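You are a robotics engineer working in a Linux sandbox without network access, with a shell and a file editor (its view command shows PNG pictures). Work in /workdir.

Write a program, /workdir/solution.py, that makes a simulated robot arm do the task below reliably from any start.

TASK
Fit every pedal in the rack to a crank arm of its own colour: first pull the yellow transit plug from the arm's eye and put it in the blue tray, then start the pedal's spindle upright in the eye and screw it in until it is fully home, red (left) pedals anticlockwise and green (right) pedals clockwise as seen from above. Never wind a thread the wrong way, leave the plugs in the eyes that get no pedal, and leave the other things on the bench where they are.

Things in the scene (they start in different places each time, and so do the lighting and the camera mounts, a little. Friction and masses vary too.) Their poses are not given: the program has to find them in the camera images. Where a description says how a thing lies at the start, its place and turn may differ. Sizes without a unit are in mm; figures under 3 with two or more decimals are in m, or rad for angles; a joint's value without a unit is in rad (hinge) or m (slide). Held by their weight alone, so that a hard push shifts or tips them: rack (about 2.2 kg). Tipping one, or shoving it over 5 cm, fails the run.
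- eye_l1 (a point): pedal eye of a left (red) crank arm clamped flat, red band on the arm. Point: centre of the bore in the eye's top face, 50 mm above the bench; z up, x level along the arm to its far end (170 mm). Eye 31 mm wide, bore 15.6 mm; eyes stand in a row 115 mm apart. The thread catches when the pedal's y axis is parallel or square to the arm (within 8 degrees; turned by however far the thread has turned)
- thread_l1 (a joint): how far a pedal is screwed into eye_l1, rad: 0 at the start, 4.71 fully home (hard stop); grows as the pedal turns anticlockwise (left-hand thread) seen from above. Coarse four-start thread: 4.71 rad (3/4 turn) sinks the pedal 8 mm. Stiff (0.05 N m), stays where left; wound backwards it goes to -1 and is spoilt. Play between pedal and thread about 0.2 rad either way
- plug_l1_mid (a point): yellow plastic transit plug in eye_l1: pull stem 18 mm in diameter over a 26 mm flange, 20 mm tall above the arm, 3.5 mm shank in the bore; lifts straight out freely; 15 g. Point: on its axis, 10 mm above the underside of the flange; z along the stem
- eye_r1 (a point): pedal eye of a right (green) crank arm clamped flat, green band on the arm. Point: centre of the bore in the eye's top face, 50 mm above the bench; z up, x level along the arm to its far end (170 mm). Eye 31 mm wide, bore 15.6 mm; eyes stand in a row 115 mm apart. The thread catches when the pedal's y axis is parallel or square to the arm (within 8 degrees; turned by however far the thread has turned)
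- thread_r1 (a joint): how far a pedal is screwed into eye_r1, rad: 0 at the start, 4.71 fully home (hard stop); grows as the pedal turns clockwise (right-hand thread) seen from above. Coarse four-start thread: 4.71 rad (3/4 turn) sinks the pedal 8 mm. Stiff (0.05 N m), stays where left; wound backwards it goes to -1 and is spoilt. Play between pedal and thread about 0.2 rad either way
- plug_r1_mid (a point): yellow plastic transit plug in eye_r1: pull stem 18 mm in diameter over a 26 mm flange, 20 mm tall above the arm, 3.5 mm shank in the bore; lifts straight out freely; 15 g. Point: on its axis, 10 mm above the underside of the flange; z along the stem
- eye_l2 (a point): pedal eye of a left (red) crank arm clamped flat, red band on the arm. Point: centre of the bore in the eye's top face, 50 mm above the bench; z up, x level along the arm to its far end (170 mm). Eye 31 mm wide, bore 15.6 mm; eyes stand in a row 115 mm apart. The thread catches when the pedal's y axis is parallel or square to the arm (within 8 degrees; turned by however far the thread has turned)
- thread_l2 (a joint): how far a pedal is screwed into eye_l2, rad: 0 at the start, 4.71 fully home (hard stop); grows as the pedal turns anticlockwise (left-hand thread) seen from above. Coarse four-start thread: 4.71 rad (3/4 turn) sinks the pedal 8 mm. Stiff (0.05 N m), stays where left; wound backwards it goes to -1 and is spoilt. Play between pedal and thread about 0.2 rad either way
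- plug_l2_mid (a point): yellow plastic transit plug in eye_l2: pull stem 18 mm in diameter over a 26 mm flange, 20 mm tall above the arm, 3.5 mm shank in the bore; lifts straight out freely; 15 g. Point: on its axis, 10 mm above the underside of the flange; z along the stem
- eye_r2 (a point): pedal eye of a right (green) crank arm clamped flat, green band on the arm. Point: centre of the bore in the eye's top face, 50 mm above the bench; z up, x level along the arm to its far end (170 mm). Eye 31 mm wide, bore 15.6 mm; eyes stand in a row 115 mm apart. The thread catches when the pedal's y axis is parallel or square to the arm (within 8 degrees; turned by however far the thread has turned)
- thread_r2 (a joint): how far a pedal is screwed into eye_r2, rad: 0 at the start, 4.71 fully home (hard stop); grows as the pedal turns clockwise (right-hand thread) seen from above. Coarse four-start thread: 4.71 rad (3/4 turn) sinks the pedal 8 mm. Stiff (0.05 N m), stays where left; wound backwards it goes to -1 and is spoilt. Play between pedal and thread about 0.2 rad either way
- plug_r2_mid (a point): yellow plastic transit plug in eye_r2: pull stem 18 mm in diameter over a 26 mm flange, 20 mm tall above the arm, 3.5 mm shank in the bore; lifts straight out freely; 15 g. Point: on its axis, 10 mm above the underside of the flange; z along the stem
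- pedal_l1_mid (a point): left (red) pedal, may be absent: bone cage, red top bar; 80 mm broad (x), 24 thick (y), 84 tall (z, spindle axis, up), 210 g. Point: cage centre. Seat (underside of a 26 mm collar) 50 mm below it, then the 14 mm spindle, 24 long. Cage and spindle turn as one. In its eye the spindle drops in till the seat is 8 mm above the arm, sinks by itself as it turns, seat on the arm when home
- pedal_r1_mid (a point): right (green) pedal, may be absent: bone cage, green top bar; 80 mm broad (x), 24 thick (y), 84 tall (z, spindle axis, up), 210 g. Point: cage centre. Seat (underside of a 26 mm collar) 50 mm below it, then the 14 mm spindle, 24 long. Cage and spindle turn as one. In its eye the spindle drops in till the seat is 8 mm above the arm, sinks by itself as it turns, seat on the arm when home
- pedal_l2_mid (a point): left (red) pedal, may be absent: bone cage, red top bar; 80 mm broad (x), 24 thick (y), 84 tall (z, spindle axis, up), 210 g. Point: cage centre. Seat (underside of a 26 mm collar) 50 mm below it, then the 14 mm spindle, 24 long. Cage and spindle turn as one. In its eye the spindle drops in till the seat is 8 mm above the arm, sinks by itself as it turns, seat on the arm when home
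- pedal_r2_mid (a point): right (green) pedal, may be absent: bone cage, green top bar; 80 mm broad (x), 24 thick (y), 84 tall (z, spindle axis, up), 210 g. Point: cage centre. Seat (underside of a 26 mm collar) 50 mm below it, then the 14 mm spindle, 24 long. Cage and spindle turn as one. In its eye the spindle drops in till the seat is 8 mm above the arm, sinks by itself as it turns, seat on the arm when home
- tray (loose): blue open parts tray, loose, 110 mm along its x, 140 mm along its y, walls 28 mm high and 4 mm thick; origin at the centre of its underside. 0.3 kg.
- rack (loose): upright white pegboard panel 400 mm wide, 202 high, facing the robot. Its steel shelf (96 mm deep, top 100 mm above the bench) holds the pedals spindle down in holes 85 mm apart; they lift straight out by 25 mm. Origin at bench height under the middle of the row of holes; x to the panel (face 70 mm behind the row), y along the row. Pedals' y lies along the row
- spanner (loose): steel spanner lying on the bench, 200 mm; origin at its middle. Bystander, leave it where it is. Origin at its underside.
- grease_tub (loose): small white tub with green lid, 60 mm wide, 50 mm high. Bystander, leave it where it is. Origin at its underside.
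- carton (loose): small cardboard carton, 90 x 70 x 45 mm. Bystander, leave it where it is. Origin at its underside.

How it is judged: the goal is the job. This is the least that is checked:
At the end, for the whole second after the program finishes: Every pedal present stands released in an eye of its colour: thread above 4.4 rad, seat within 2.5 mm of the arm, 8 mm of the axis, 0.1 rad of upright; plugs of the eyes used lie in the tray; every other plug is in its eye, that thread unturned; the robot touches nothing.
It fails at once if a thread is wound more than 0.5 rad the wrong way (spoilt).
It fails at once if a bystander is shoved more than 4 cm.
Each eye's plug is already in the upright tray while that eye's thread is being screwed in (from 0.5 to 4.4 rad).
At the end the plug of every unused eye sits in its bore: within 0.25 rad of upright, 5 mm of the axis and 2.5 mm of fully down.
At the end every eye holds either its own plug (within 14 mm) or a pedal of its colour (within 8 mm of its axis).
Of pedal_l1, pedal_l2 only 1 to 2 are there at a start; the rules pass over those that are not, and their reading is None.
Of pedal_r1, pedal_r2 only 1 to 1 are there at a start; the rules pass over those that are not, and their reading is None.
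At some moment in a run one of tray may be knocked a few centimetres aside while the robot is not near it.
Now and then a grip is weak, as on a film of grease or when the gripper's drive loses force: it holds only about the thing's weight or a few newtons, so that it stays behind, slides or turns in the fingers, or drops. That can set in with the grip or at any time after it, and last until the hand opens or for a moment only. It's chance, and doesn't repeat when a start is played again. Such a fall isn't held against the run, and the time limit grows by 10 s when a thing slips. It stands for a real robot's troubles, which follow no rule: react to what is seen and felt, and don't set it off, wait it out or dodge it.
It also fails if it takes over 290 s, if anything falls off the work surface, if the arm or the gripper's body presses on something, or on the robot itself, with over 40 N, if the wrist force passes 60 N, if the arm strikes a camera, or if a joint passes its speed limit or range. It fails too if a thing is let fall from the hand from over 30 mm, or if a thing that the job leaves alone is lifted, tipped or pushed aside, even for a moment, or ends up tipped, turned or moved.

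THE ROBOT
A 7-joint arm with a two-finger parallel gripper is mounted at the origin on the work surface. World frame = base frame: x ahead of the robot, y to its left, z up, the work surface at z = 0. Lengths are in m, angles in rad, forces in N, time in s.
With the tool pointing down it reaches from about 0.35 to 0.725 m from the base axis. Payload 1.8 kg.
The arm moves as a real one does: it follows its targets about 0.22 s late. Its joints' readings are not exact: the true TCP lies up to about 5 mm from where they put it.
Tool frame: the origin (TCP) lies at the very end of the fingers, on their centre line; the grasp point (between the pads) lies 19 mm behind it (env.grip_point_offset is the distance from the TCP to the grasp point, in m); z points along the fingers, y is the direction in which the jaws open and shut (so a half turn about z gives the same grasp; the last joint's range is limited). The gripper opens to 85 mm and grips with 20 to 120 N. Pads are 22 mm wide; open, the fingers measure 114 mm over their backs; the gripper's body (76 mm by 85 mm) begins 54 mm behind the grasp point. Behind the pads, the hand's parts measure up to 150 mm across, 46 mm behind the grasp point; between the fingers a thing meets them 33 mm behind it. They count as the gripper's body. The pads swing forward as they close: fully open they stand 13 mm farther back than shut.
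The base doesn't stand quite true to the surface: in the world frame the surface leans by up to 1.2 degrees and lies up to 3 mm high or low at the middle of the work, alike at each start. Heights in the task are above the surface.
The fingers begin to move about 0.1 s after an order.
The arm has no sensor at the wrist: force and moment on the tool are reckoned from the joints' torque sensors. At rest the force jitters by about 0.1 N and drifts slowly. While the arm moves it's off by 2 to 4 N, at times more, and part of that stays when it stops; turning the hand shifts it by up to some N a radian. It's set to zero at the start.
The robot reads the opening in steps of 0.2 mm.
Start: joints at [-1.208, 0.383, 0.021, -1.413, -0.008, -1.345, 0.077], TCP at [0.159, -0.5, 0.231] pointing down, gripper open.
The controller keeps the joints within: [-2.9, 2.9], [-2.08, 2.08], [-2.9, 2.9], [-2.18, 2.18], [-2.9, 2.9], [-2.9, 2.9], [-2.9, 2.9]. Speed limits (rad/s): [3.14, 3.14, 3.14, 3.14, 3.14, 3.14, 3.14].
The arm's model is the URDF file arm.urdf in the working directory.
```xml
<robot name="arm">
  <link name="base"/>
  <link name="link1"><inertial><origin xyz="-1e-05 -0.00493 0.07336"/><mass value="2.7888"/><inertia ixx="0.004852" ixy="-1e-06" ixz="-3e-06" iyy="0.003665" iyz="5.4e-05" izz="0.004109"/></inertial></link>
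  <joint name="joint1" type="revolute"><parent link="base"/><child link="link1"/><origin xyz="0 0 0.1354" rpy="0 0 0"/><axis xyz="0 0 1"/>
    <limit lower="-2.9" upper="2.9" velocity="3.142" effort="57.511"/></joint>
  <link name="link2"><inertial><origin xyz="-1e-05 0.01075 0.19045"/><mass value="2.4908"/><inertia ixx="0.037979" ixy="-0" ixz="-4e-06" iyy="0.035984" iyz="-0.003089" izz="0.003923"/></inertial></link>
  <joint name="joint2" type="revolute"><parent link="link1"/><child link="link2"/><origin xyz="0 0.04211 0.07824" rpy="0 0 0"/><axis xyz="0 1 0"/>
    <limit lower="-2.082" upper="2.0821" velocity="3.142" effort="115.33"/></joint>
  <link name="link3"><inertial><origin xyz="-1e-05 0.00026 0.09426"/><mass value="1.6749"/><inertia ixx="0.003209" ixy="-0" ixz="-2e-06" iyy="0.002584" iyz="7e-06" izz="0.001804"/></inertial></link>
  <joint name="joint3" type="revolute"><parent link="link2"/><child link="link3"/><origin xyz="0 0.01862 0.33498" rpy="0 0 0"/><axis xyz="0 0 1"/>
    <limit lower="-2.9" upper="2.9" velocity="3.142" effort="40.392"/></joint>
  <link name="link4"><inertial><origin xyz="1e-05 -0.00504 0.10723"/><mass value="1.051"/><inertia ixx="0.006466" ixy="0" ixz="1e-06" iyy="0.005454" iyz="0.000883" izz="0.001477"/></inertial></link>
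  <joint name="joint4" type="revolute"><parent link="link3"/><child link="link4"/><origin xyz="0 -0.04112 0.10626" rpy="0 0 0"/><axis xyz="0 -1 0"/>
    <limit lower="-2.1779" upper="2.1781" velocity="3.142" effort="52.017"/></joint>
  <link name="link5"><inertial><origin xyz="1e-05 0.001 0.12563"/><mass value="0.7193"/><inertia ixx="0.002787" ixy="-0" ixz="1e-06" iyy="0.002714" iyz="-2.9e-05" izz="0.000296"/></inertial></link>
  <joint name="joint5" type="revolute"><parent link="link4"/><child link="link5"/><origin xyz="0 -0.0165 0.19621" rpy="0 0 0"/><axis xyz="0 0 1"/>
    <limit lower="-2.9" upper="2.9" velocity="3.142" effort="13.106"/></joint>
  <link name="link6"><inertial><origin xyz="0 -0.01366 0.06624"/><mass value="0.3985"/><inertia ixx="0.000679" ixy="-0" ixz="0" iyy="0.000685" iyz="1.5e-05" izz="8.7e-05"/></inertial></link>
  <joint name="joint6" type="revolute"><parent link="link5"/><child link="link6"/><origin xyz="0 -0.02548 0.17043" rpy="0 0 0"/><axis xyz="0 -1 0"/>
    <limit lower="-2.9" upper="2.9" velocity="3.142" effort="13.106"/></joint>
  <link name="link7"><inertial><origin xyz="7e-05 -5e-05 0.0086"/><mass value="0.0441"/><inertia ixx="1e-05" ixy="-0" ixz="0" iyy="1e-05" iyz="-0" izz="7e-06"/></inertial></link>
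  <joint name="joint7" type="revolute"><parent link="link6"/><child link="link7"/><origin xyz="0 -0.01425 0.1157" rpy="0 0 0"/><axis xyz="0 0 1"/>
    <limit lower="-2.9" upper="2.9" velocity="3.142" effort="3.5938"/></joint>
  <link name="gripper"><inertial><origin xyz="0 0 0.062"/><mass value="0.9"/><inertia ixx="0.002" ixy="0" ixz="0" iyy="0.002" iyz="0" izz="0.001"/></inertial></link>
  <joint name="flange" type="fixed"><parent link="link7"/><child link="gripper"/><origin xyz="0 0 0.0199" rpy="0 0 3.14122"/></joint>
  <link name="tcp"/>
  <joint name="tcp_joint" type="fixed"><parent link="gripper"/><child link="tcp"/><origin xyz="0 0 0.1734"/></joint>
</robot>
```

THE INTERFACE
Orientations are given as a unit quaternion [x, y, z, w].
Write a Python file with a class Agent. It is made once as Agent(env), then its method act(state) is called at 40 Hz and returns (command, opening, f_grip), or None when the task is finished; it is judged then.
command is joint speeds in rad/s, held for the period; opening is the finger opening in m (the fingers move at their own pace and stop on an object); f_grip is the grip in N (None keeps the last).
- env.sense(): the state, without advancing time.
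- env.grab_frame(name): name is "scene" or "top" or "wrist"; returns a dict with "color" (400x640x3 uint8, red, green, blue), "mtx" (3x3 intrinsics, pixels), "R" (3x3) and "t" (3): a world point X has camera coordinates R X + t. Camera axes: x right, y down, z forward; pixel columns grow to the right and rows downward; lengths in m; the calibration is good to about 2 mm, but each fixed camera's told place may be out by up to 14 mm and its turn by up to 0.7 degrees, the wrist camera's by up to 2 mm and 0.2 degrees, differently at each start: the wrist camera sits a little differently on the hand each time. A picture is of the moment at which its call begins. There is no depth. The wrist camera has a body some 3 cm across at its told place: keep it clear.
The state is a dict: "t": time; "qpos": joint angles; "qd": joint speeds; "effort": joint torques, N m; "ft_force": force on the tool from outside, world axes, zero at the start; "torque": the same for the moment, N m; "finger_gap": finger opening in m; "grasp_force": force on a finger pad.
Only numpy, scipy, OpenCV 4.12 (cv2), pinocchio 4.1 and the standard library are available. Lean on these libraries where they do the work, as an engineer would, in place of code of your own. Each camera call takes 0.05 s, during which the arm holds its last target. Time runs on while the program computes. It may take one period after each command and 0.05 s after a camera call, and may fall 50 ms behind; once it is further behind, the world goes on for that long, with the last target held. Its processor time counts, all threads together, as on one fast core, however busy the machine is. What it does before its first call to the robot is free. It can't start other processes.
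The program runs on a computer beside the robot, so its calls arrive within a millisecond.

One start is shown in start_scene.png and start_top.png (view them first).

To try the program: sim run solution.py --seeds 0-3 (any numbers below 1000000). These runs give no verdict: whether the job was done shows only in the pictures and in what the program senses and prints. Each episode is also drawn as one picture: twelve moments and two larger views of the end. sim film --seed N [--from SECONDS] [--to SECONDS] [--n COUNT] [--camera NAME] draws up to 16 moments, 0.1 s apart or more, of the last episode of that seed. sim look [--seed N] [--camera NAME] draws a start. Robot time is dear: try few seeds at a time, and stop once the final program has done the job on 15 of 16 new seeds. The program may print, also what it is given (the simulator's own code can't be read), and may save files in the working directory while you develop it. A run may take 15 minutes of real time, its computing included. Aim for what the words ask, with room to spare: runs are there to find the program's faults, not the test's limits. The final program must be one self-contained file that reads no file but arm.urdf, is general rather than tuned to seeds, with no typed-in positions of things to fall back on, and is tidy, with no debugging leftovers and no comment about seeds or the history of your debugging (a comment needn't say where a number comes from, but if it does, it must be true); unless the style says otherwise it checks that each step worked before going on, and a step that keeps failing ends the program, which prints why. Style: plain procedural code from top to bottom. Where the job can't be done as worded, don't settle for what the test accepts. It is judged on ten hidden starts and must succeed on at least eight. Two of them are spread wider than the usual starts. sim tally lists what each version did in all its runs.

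View /workdir/start_scene.png

View /workdir/start_top.png

```bash
cd /workdir; ls -la; sim --help; sim run --help; sim film --help; sim look --help; nproc; python3 -c "import matplotlib; print('mpl')"; cat arm.urdf | head -5
```

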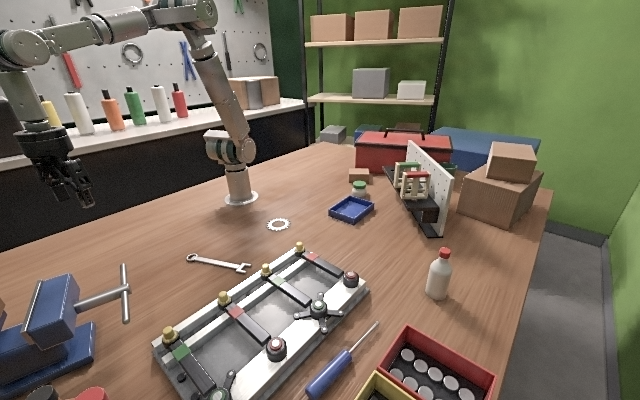

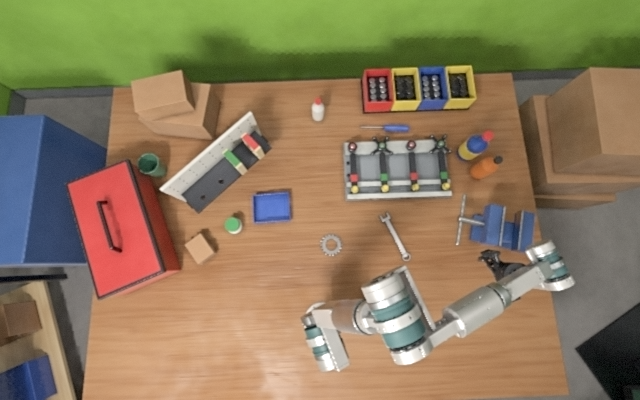

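```text
total 732
drwxr-xr-x  3 agent agent   4096 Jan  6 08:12 .
drwxr-xr-x 23 root  root    4096 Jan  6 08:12 ..
-rw-r--r--  1 agent agent   3451 Jan  1  1970 arm.urdf
drwxr-xr-x  2 agent agent   4096 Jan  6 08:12 pics
-rw-r--r--  1 agent agent 391245 Jan  1  1970 start_scene.png
-rw-r--r--  1 agent agent 339626 Jan  1  1970 start_top.png
usage: sim [-h] {run,look,film,tally} ...

positional arguments:
  {run,look,film,tally}

options:
  -h, --help            show this help message and exit
usage: sim run [-h] [--seeds SEEDS] [--film] program

positional arguments:
  program

options:
  -h, --help     show this help message and exit
  --seeds SEEDS
  --film
usage: sim film [-h] [--seed SEED] [--from START] [--to STOP] [--n N]
                [--camera CAMERA]

options:
  -h, --help       show this help message and exit
  --seed SEED
  --from START
  --to STOP
  --n N
  --camera CAMERA
usage: sim look [-h] [--seed SEED] [--camera CAMERA]

options:
  -h, --help       show this help message and exit
  --seed SEED
  --camera CAMERA
4
<robot name="arm">
  <link name="base"/>
  <link name="link1"><inertial><origin xyz="-1e-05 -0.00493 0.07336"/><mass value="2.7888"/><inertia ixx="0.004852" ixy="-1e-06" ixz="-3e-06" iyy="0.003665" iyz="5.4e-05" izz="0.004109"/></inertial></link>
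  <joint name="joint1" type="revolute"><parent link="base"/><child link="link1"/><origin xyz="0 0 0.1354" rpy="0 0 0"/><axis xyz="0 0 1"/>
    <limit lower="-2.9" upper="2.9" velocity="3.142" effort="57.511"/></joint>
Traceback (most recent call last):
  File "<string>", line 1, in <module>
    import matplotlib; print('mpl')
    ^^^^^^^^^^^^^^^^^
ModuleNotFoundError: No module named 'matplotlib'
```

```bash
cd /workdir; for s in 0 1 2 3 4 5 6 7; do sim look --seed $s --camera top; done; sim look --seed 0 --camera wrist; sim look --seed 1; ls pics; sim tally
```

```text
picture: /workdir/pics/look_1.png
picture: /workdir/pics/look_2.png
picture: /workdir/pics/look_3.png
picture: /workdir/pics/look_4.png
picture: /workdir/pics/look_5.png
picture: /workdir/pics/look_6.png
picture: /workdir/pics/look_7.png
picture: /workdir/pics/look_8.png
picture: /workdir/pics/look_9.png
picture: /workdir/pics/look_10.png
look_1.png
look_10.png
look_2.png
look_3.png
look_4.png
look_5.png
look_6.png
look_7.png
look_8.png
look_9.png
no runs yet
```

```bash
cd /workdir; python3 -c "
import cv2,numpy as np
I=[cv2.imread(f'pics/look_{i}.png') for i in range(1,11)]
print([i.shape for i in I])
I=[cv2.resize(i,(640,400)) for i in I]+[np.zeros((400,640,3),np.uint8)]*2
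cv2.imwrite('m.png',np.vstack([np.hstack(I[k:k+3]) for k in range(0,12,3)]))"
```

View /workdir/m.png

```text
[(400, 640, 3), (400, 640, 3), (400, 640, 3), (400, 640, 3), (400, 640, 3), (400, 640, 3), (400, 640, 3), (400, 640, 3), (400, 640, 3), (400, 640, 3)]
```

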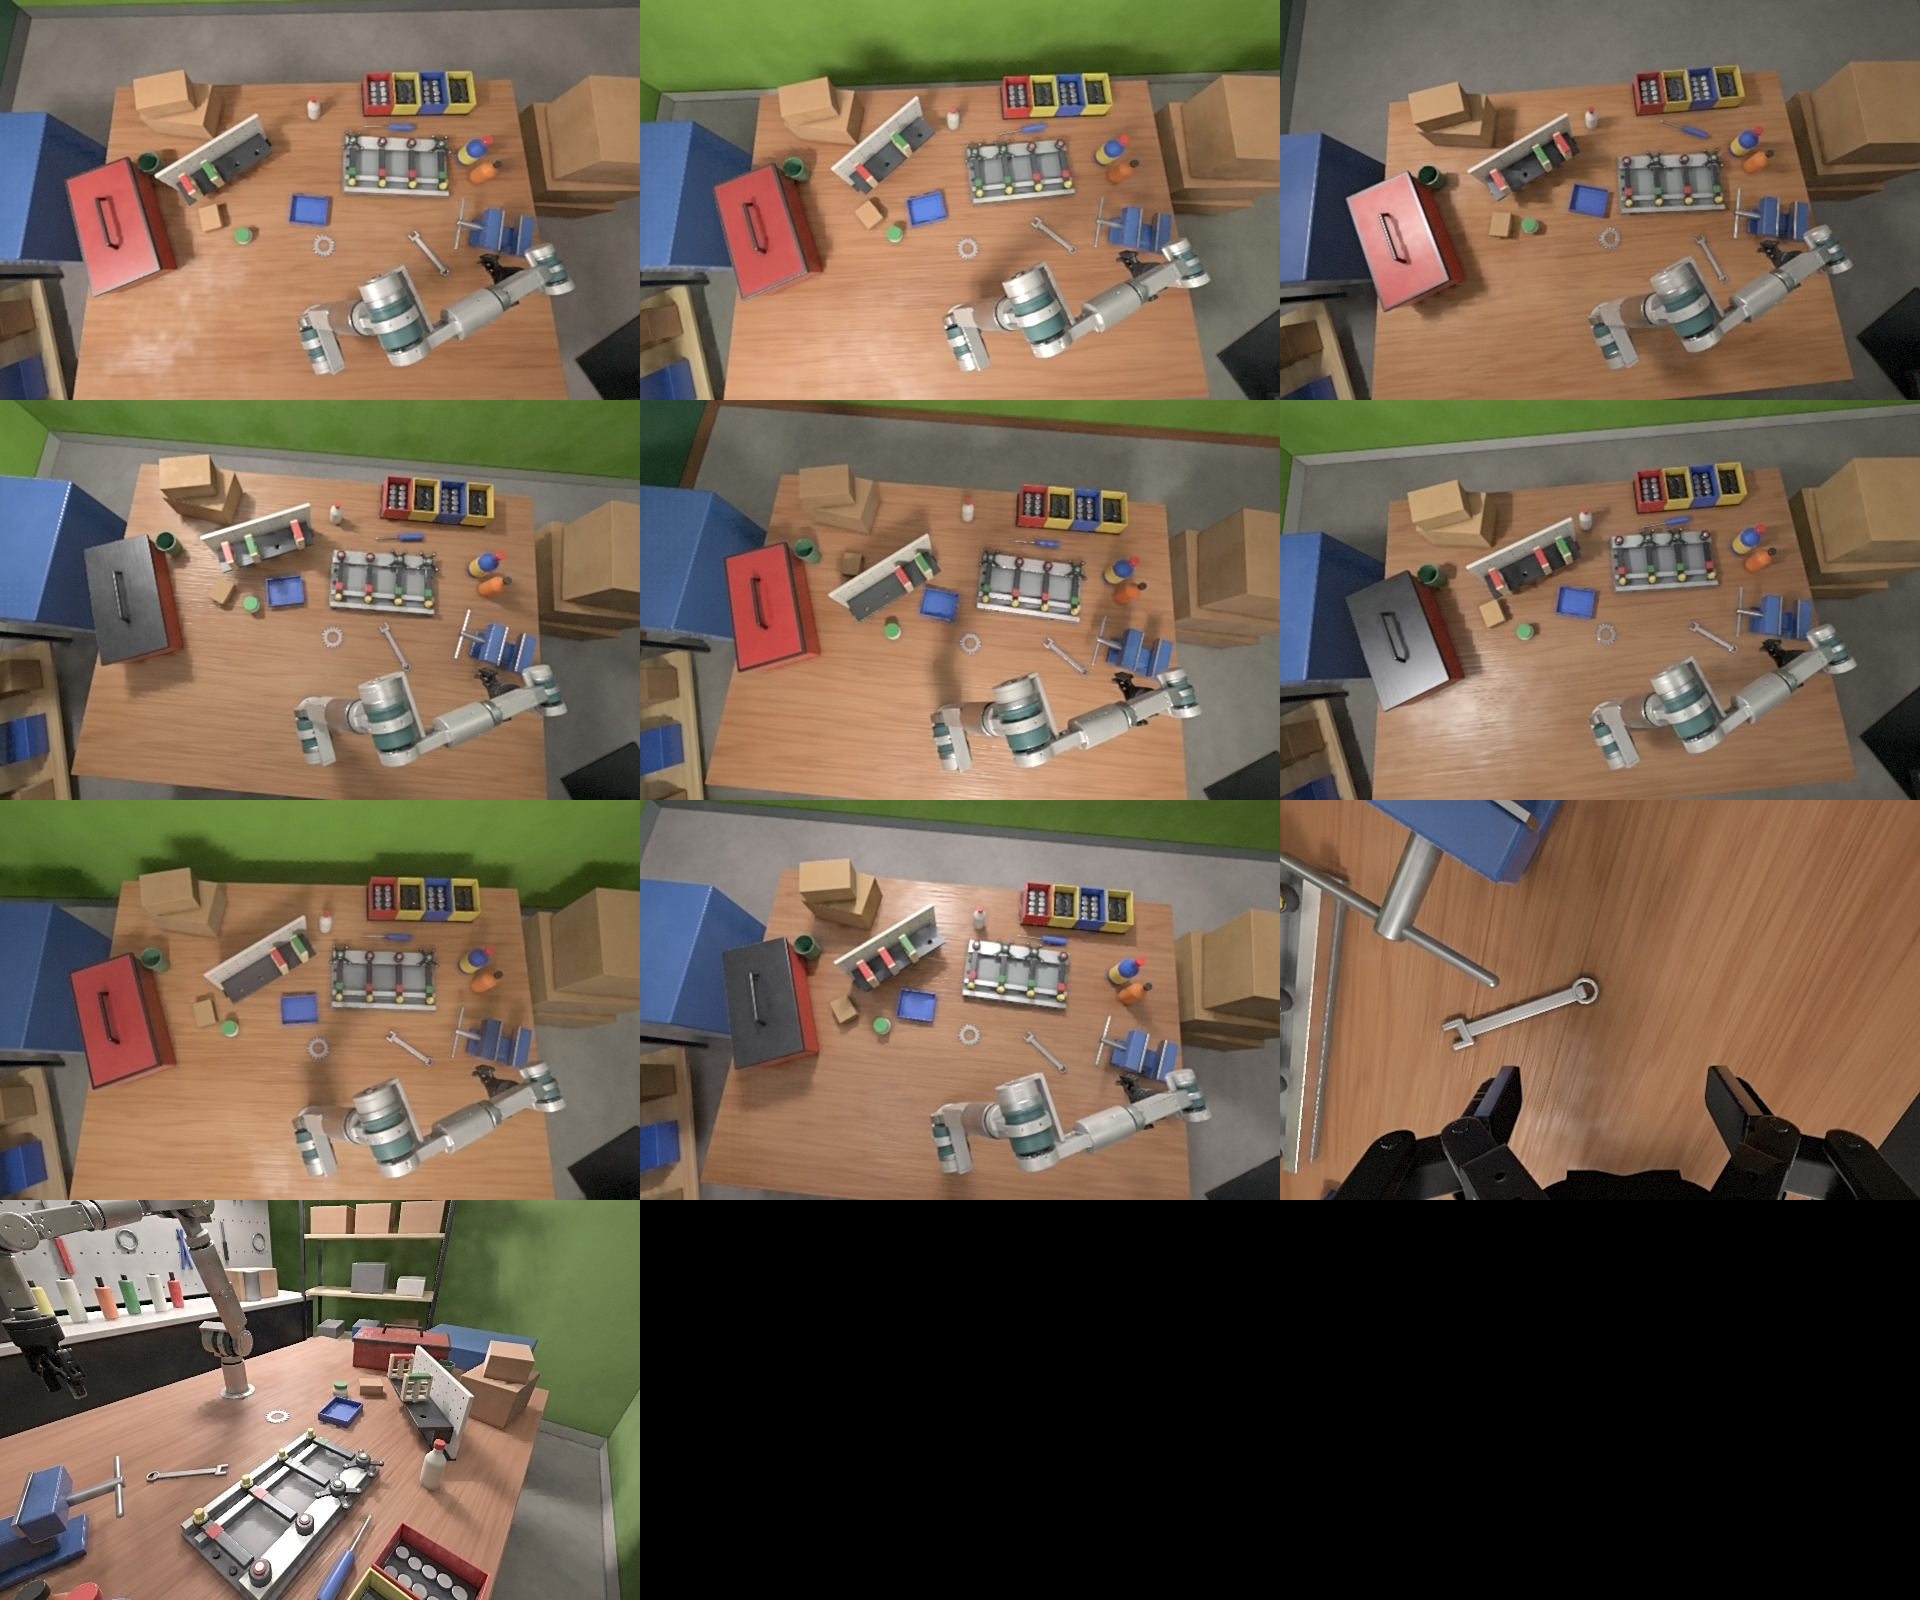

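```bash
cd /workdir; mkdir -p dev; cat > probe0.py <<'E'
import numpy as np, pinocchio as pin, pickle
np.set_printoptions(precision=4,suppress=True)
class Agent:
    def __init__(s,env):
        s.env=env
        m=pin.buildModelFromUrdf('arm.urdf'); d=m.createData()
        st=env.sense(); print(st, [a for a in dir(env) if not a.startswith('_')], env.grip_point_offset)
        pin.framesForwardKinematics(m,d,np.array(st['qpos'])); T=d.oMf[m.getFrameId('tcp')].homogeneous; print(T)
        F={}
        for n in ['top','scene','wrist']:
            f=env.grab_frame(n); F[n]=f
            print(n,list(f.keys()),f['mtx'],f['R'],-f['R'].T@f['t'])
        C=np.eye(4);C[:3,:3]=f['R'].T;C[:3,3]=-f['R'].T@f['t']
        print(np.linalg.inv(T)@C)
        pickle.dump(F,open('dev/p0.pkl','wb'))
    def act(s,st): return None
E
sim run probe0.py --seeds 0
```

```text
seed 0: ran (1.45 s)
  peaks (forces smoothed over 0.04 s; joint_speed as a share of its limit): {'wrist_N': 0.61, 'joint_speed': 0.01}
  printed:
    {'t': 0.0, 'qpos': array([-1.2105,  0.3833,  0.0255, -1.4173,  0.002 , -1.3455,  0.0783]), 'qd': array([-0.0037, -0.0018, -0.0035, -0.0008, -0.0005,  0.0025,  0.0004]), 'effort': array([  0.5049, -22.3704,  -0.4506,   7.3437,  -0.3804,   0.0734,
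             0.0159]), 'ft_force': array([0., 0., 0.]), 'torque': array([-0.0014, -0.0009, -0.002 ]), 'grasp_force': 0.0, 'finger_gap': 0.085444} ['Unreachable', 'grab_frame', 'grip_point_offset', 'sense'] 0.0187
    [[ 0.3008 -0.9536  0.0091  0.162 ]
     [-0.9537 -0.3008  0.0084 -0.4976]
     [-0.0052 -0.0112 -0.9999  0.2294]
     [ 0.      0.      0.      1.    ]]
    top ['color', 'mtx', 'R', 't'] [[318.7967   0.     318.9487]
     [  0.     318.7967 196.2327]
     [  0.       0.       1.    ]] [[-0.0297 -0.9996  0.0031]
     [-0.978   0.0284 -0.2067]
     [ 0.2065 -0.0092 -0.9784]] [0.2211 0.001  1.2288]
    scene ['color', 'mtx', 'R', 't'] [[277.9808   0.     321.5753]
     [  0.     277.9808 201.5935]
     [  0.       0.       1.    ]] [[ 0.7524  0.6585 -0.015 ]
     [ 0.3299 -0.3964 -0.8568]
     [-0.5702  0.6397 -0.5155]] [ 0.9231 -0.5366  0.5472]
    wrist ['color', 'mtx', 'R', 't'] [[319.8119   0.     320.1855]
     [  0.     319.8119 201.9224]
     [  0.       0.       1.    ]] [[-0.9535 -0.3011 -0.0131]
     [-0.2892  0.9017  0.3214]
     [-0.085   0.3103 -0.9468]] [ 0.1904 -0.5747  0.3726]
    [[ 0.0004 -0.9486 -0.3165  0.0813]
     [ 1.      0.001  -0.0017 -0.0055]
     [ 0.0019 -0.3165  0.9486 -0.1436]
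     [ 0.      0.      0.      1.    ]]
1 run
```

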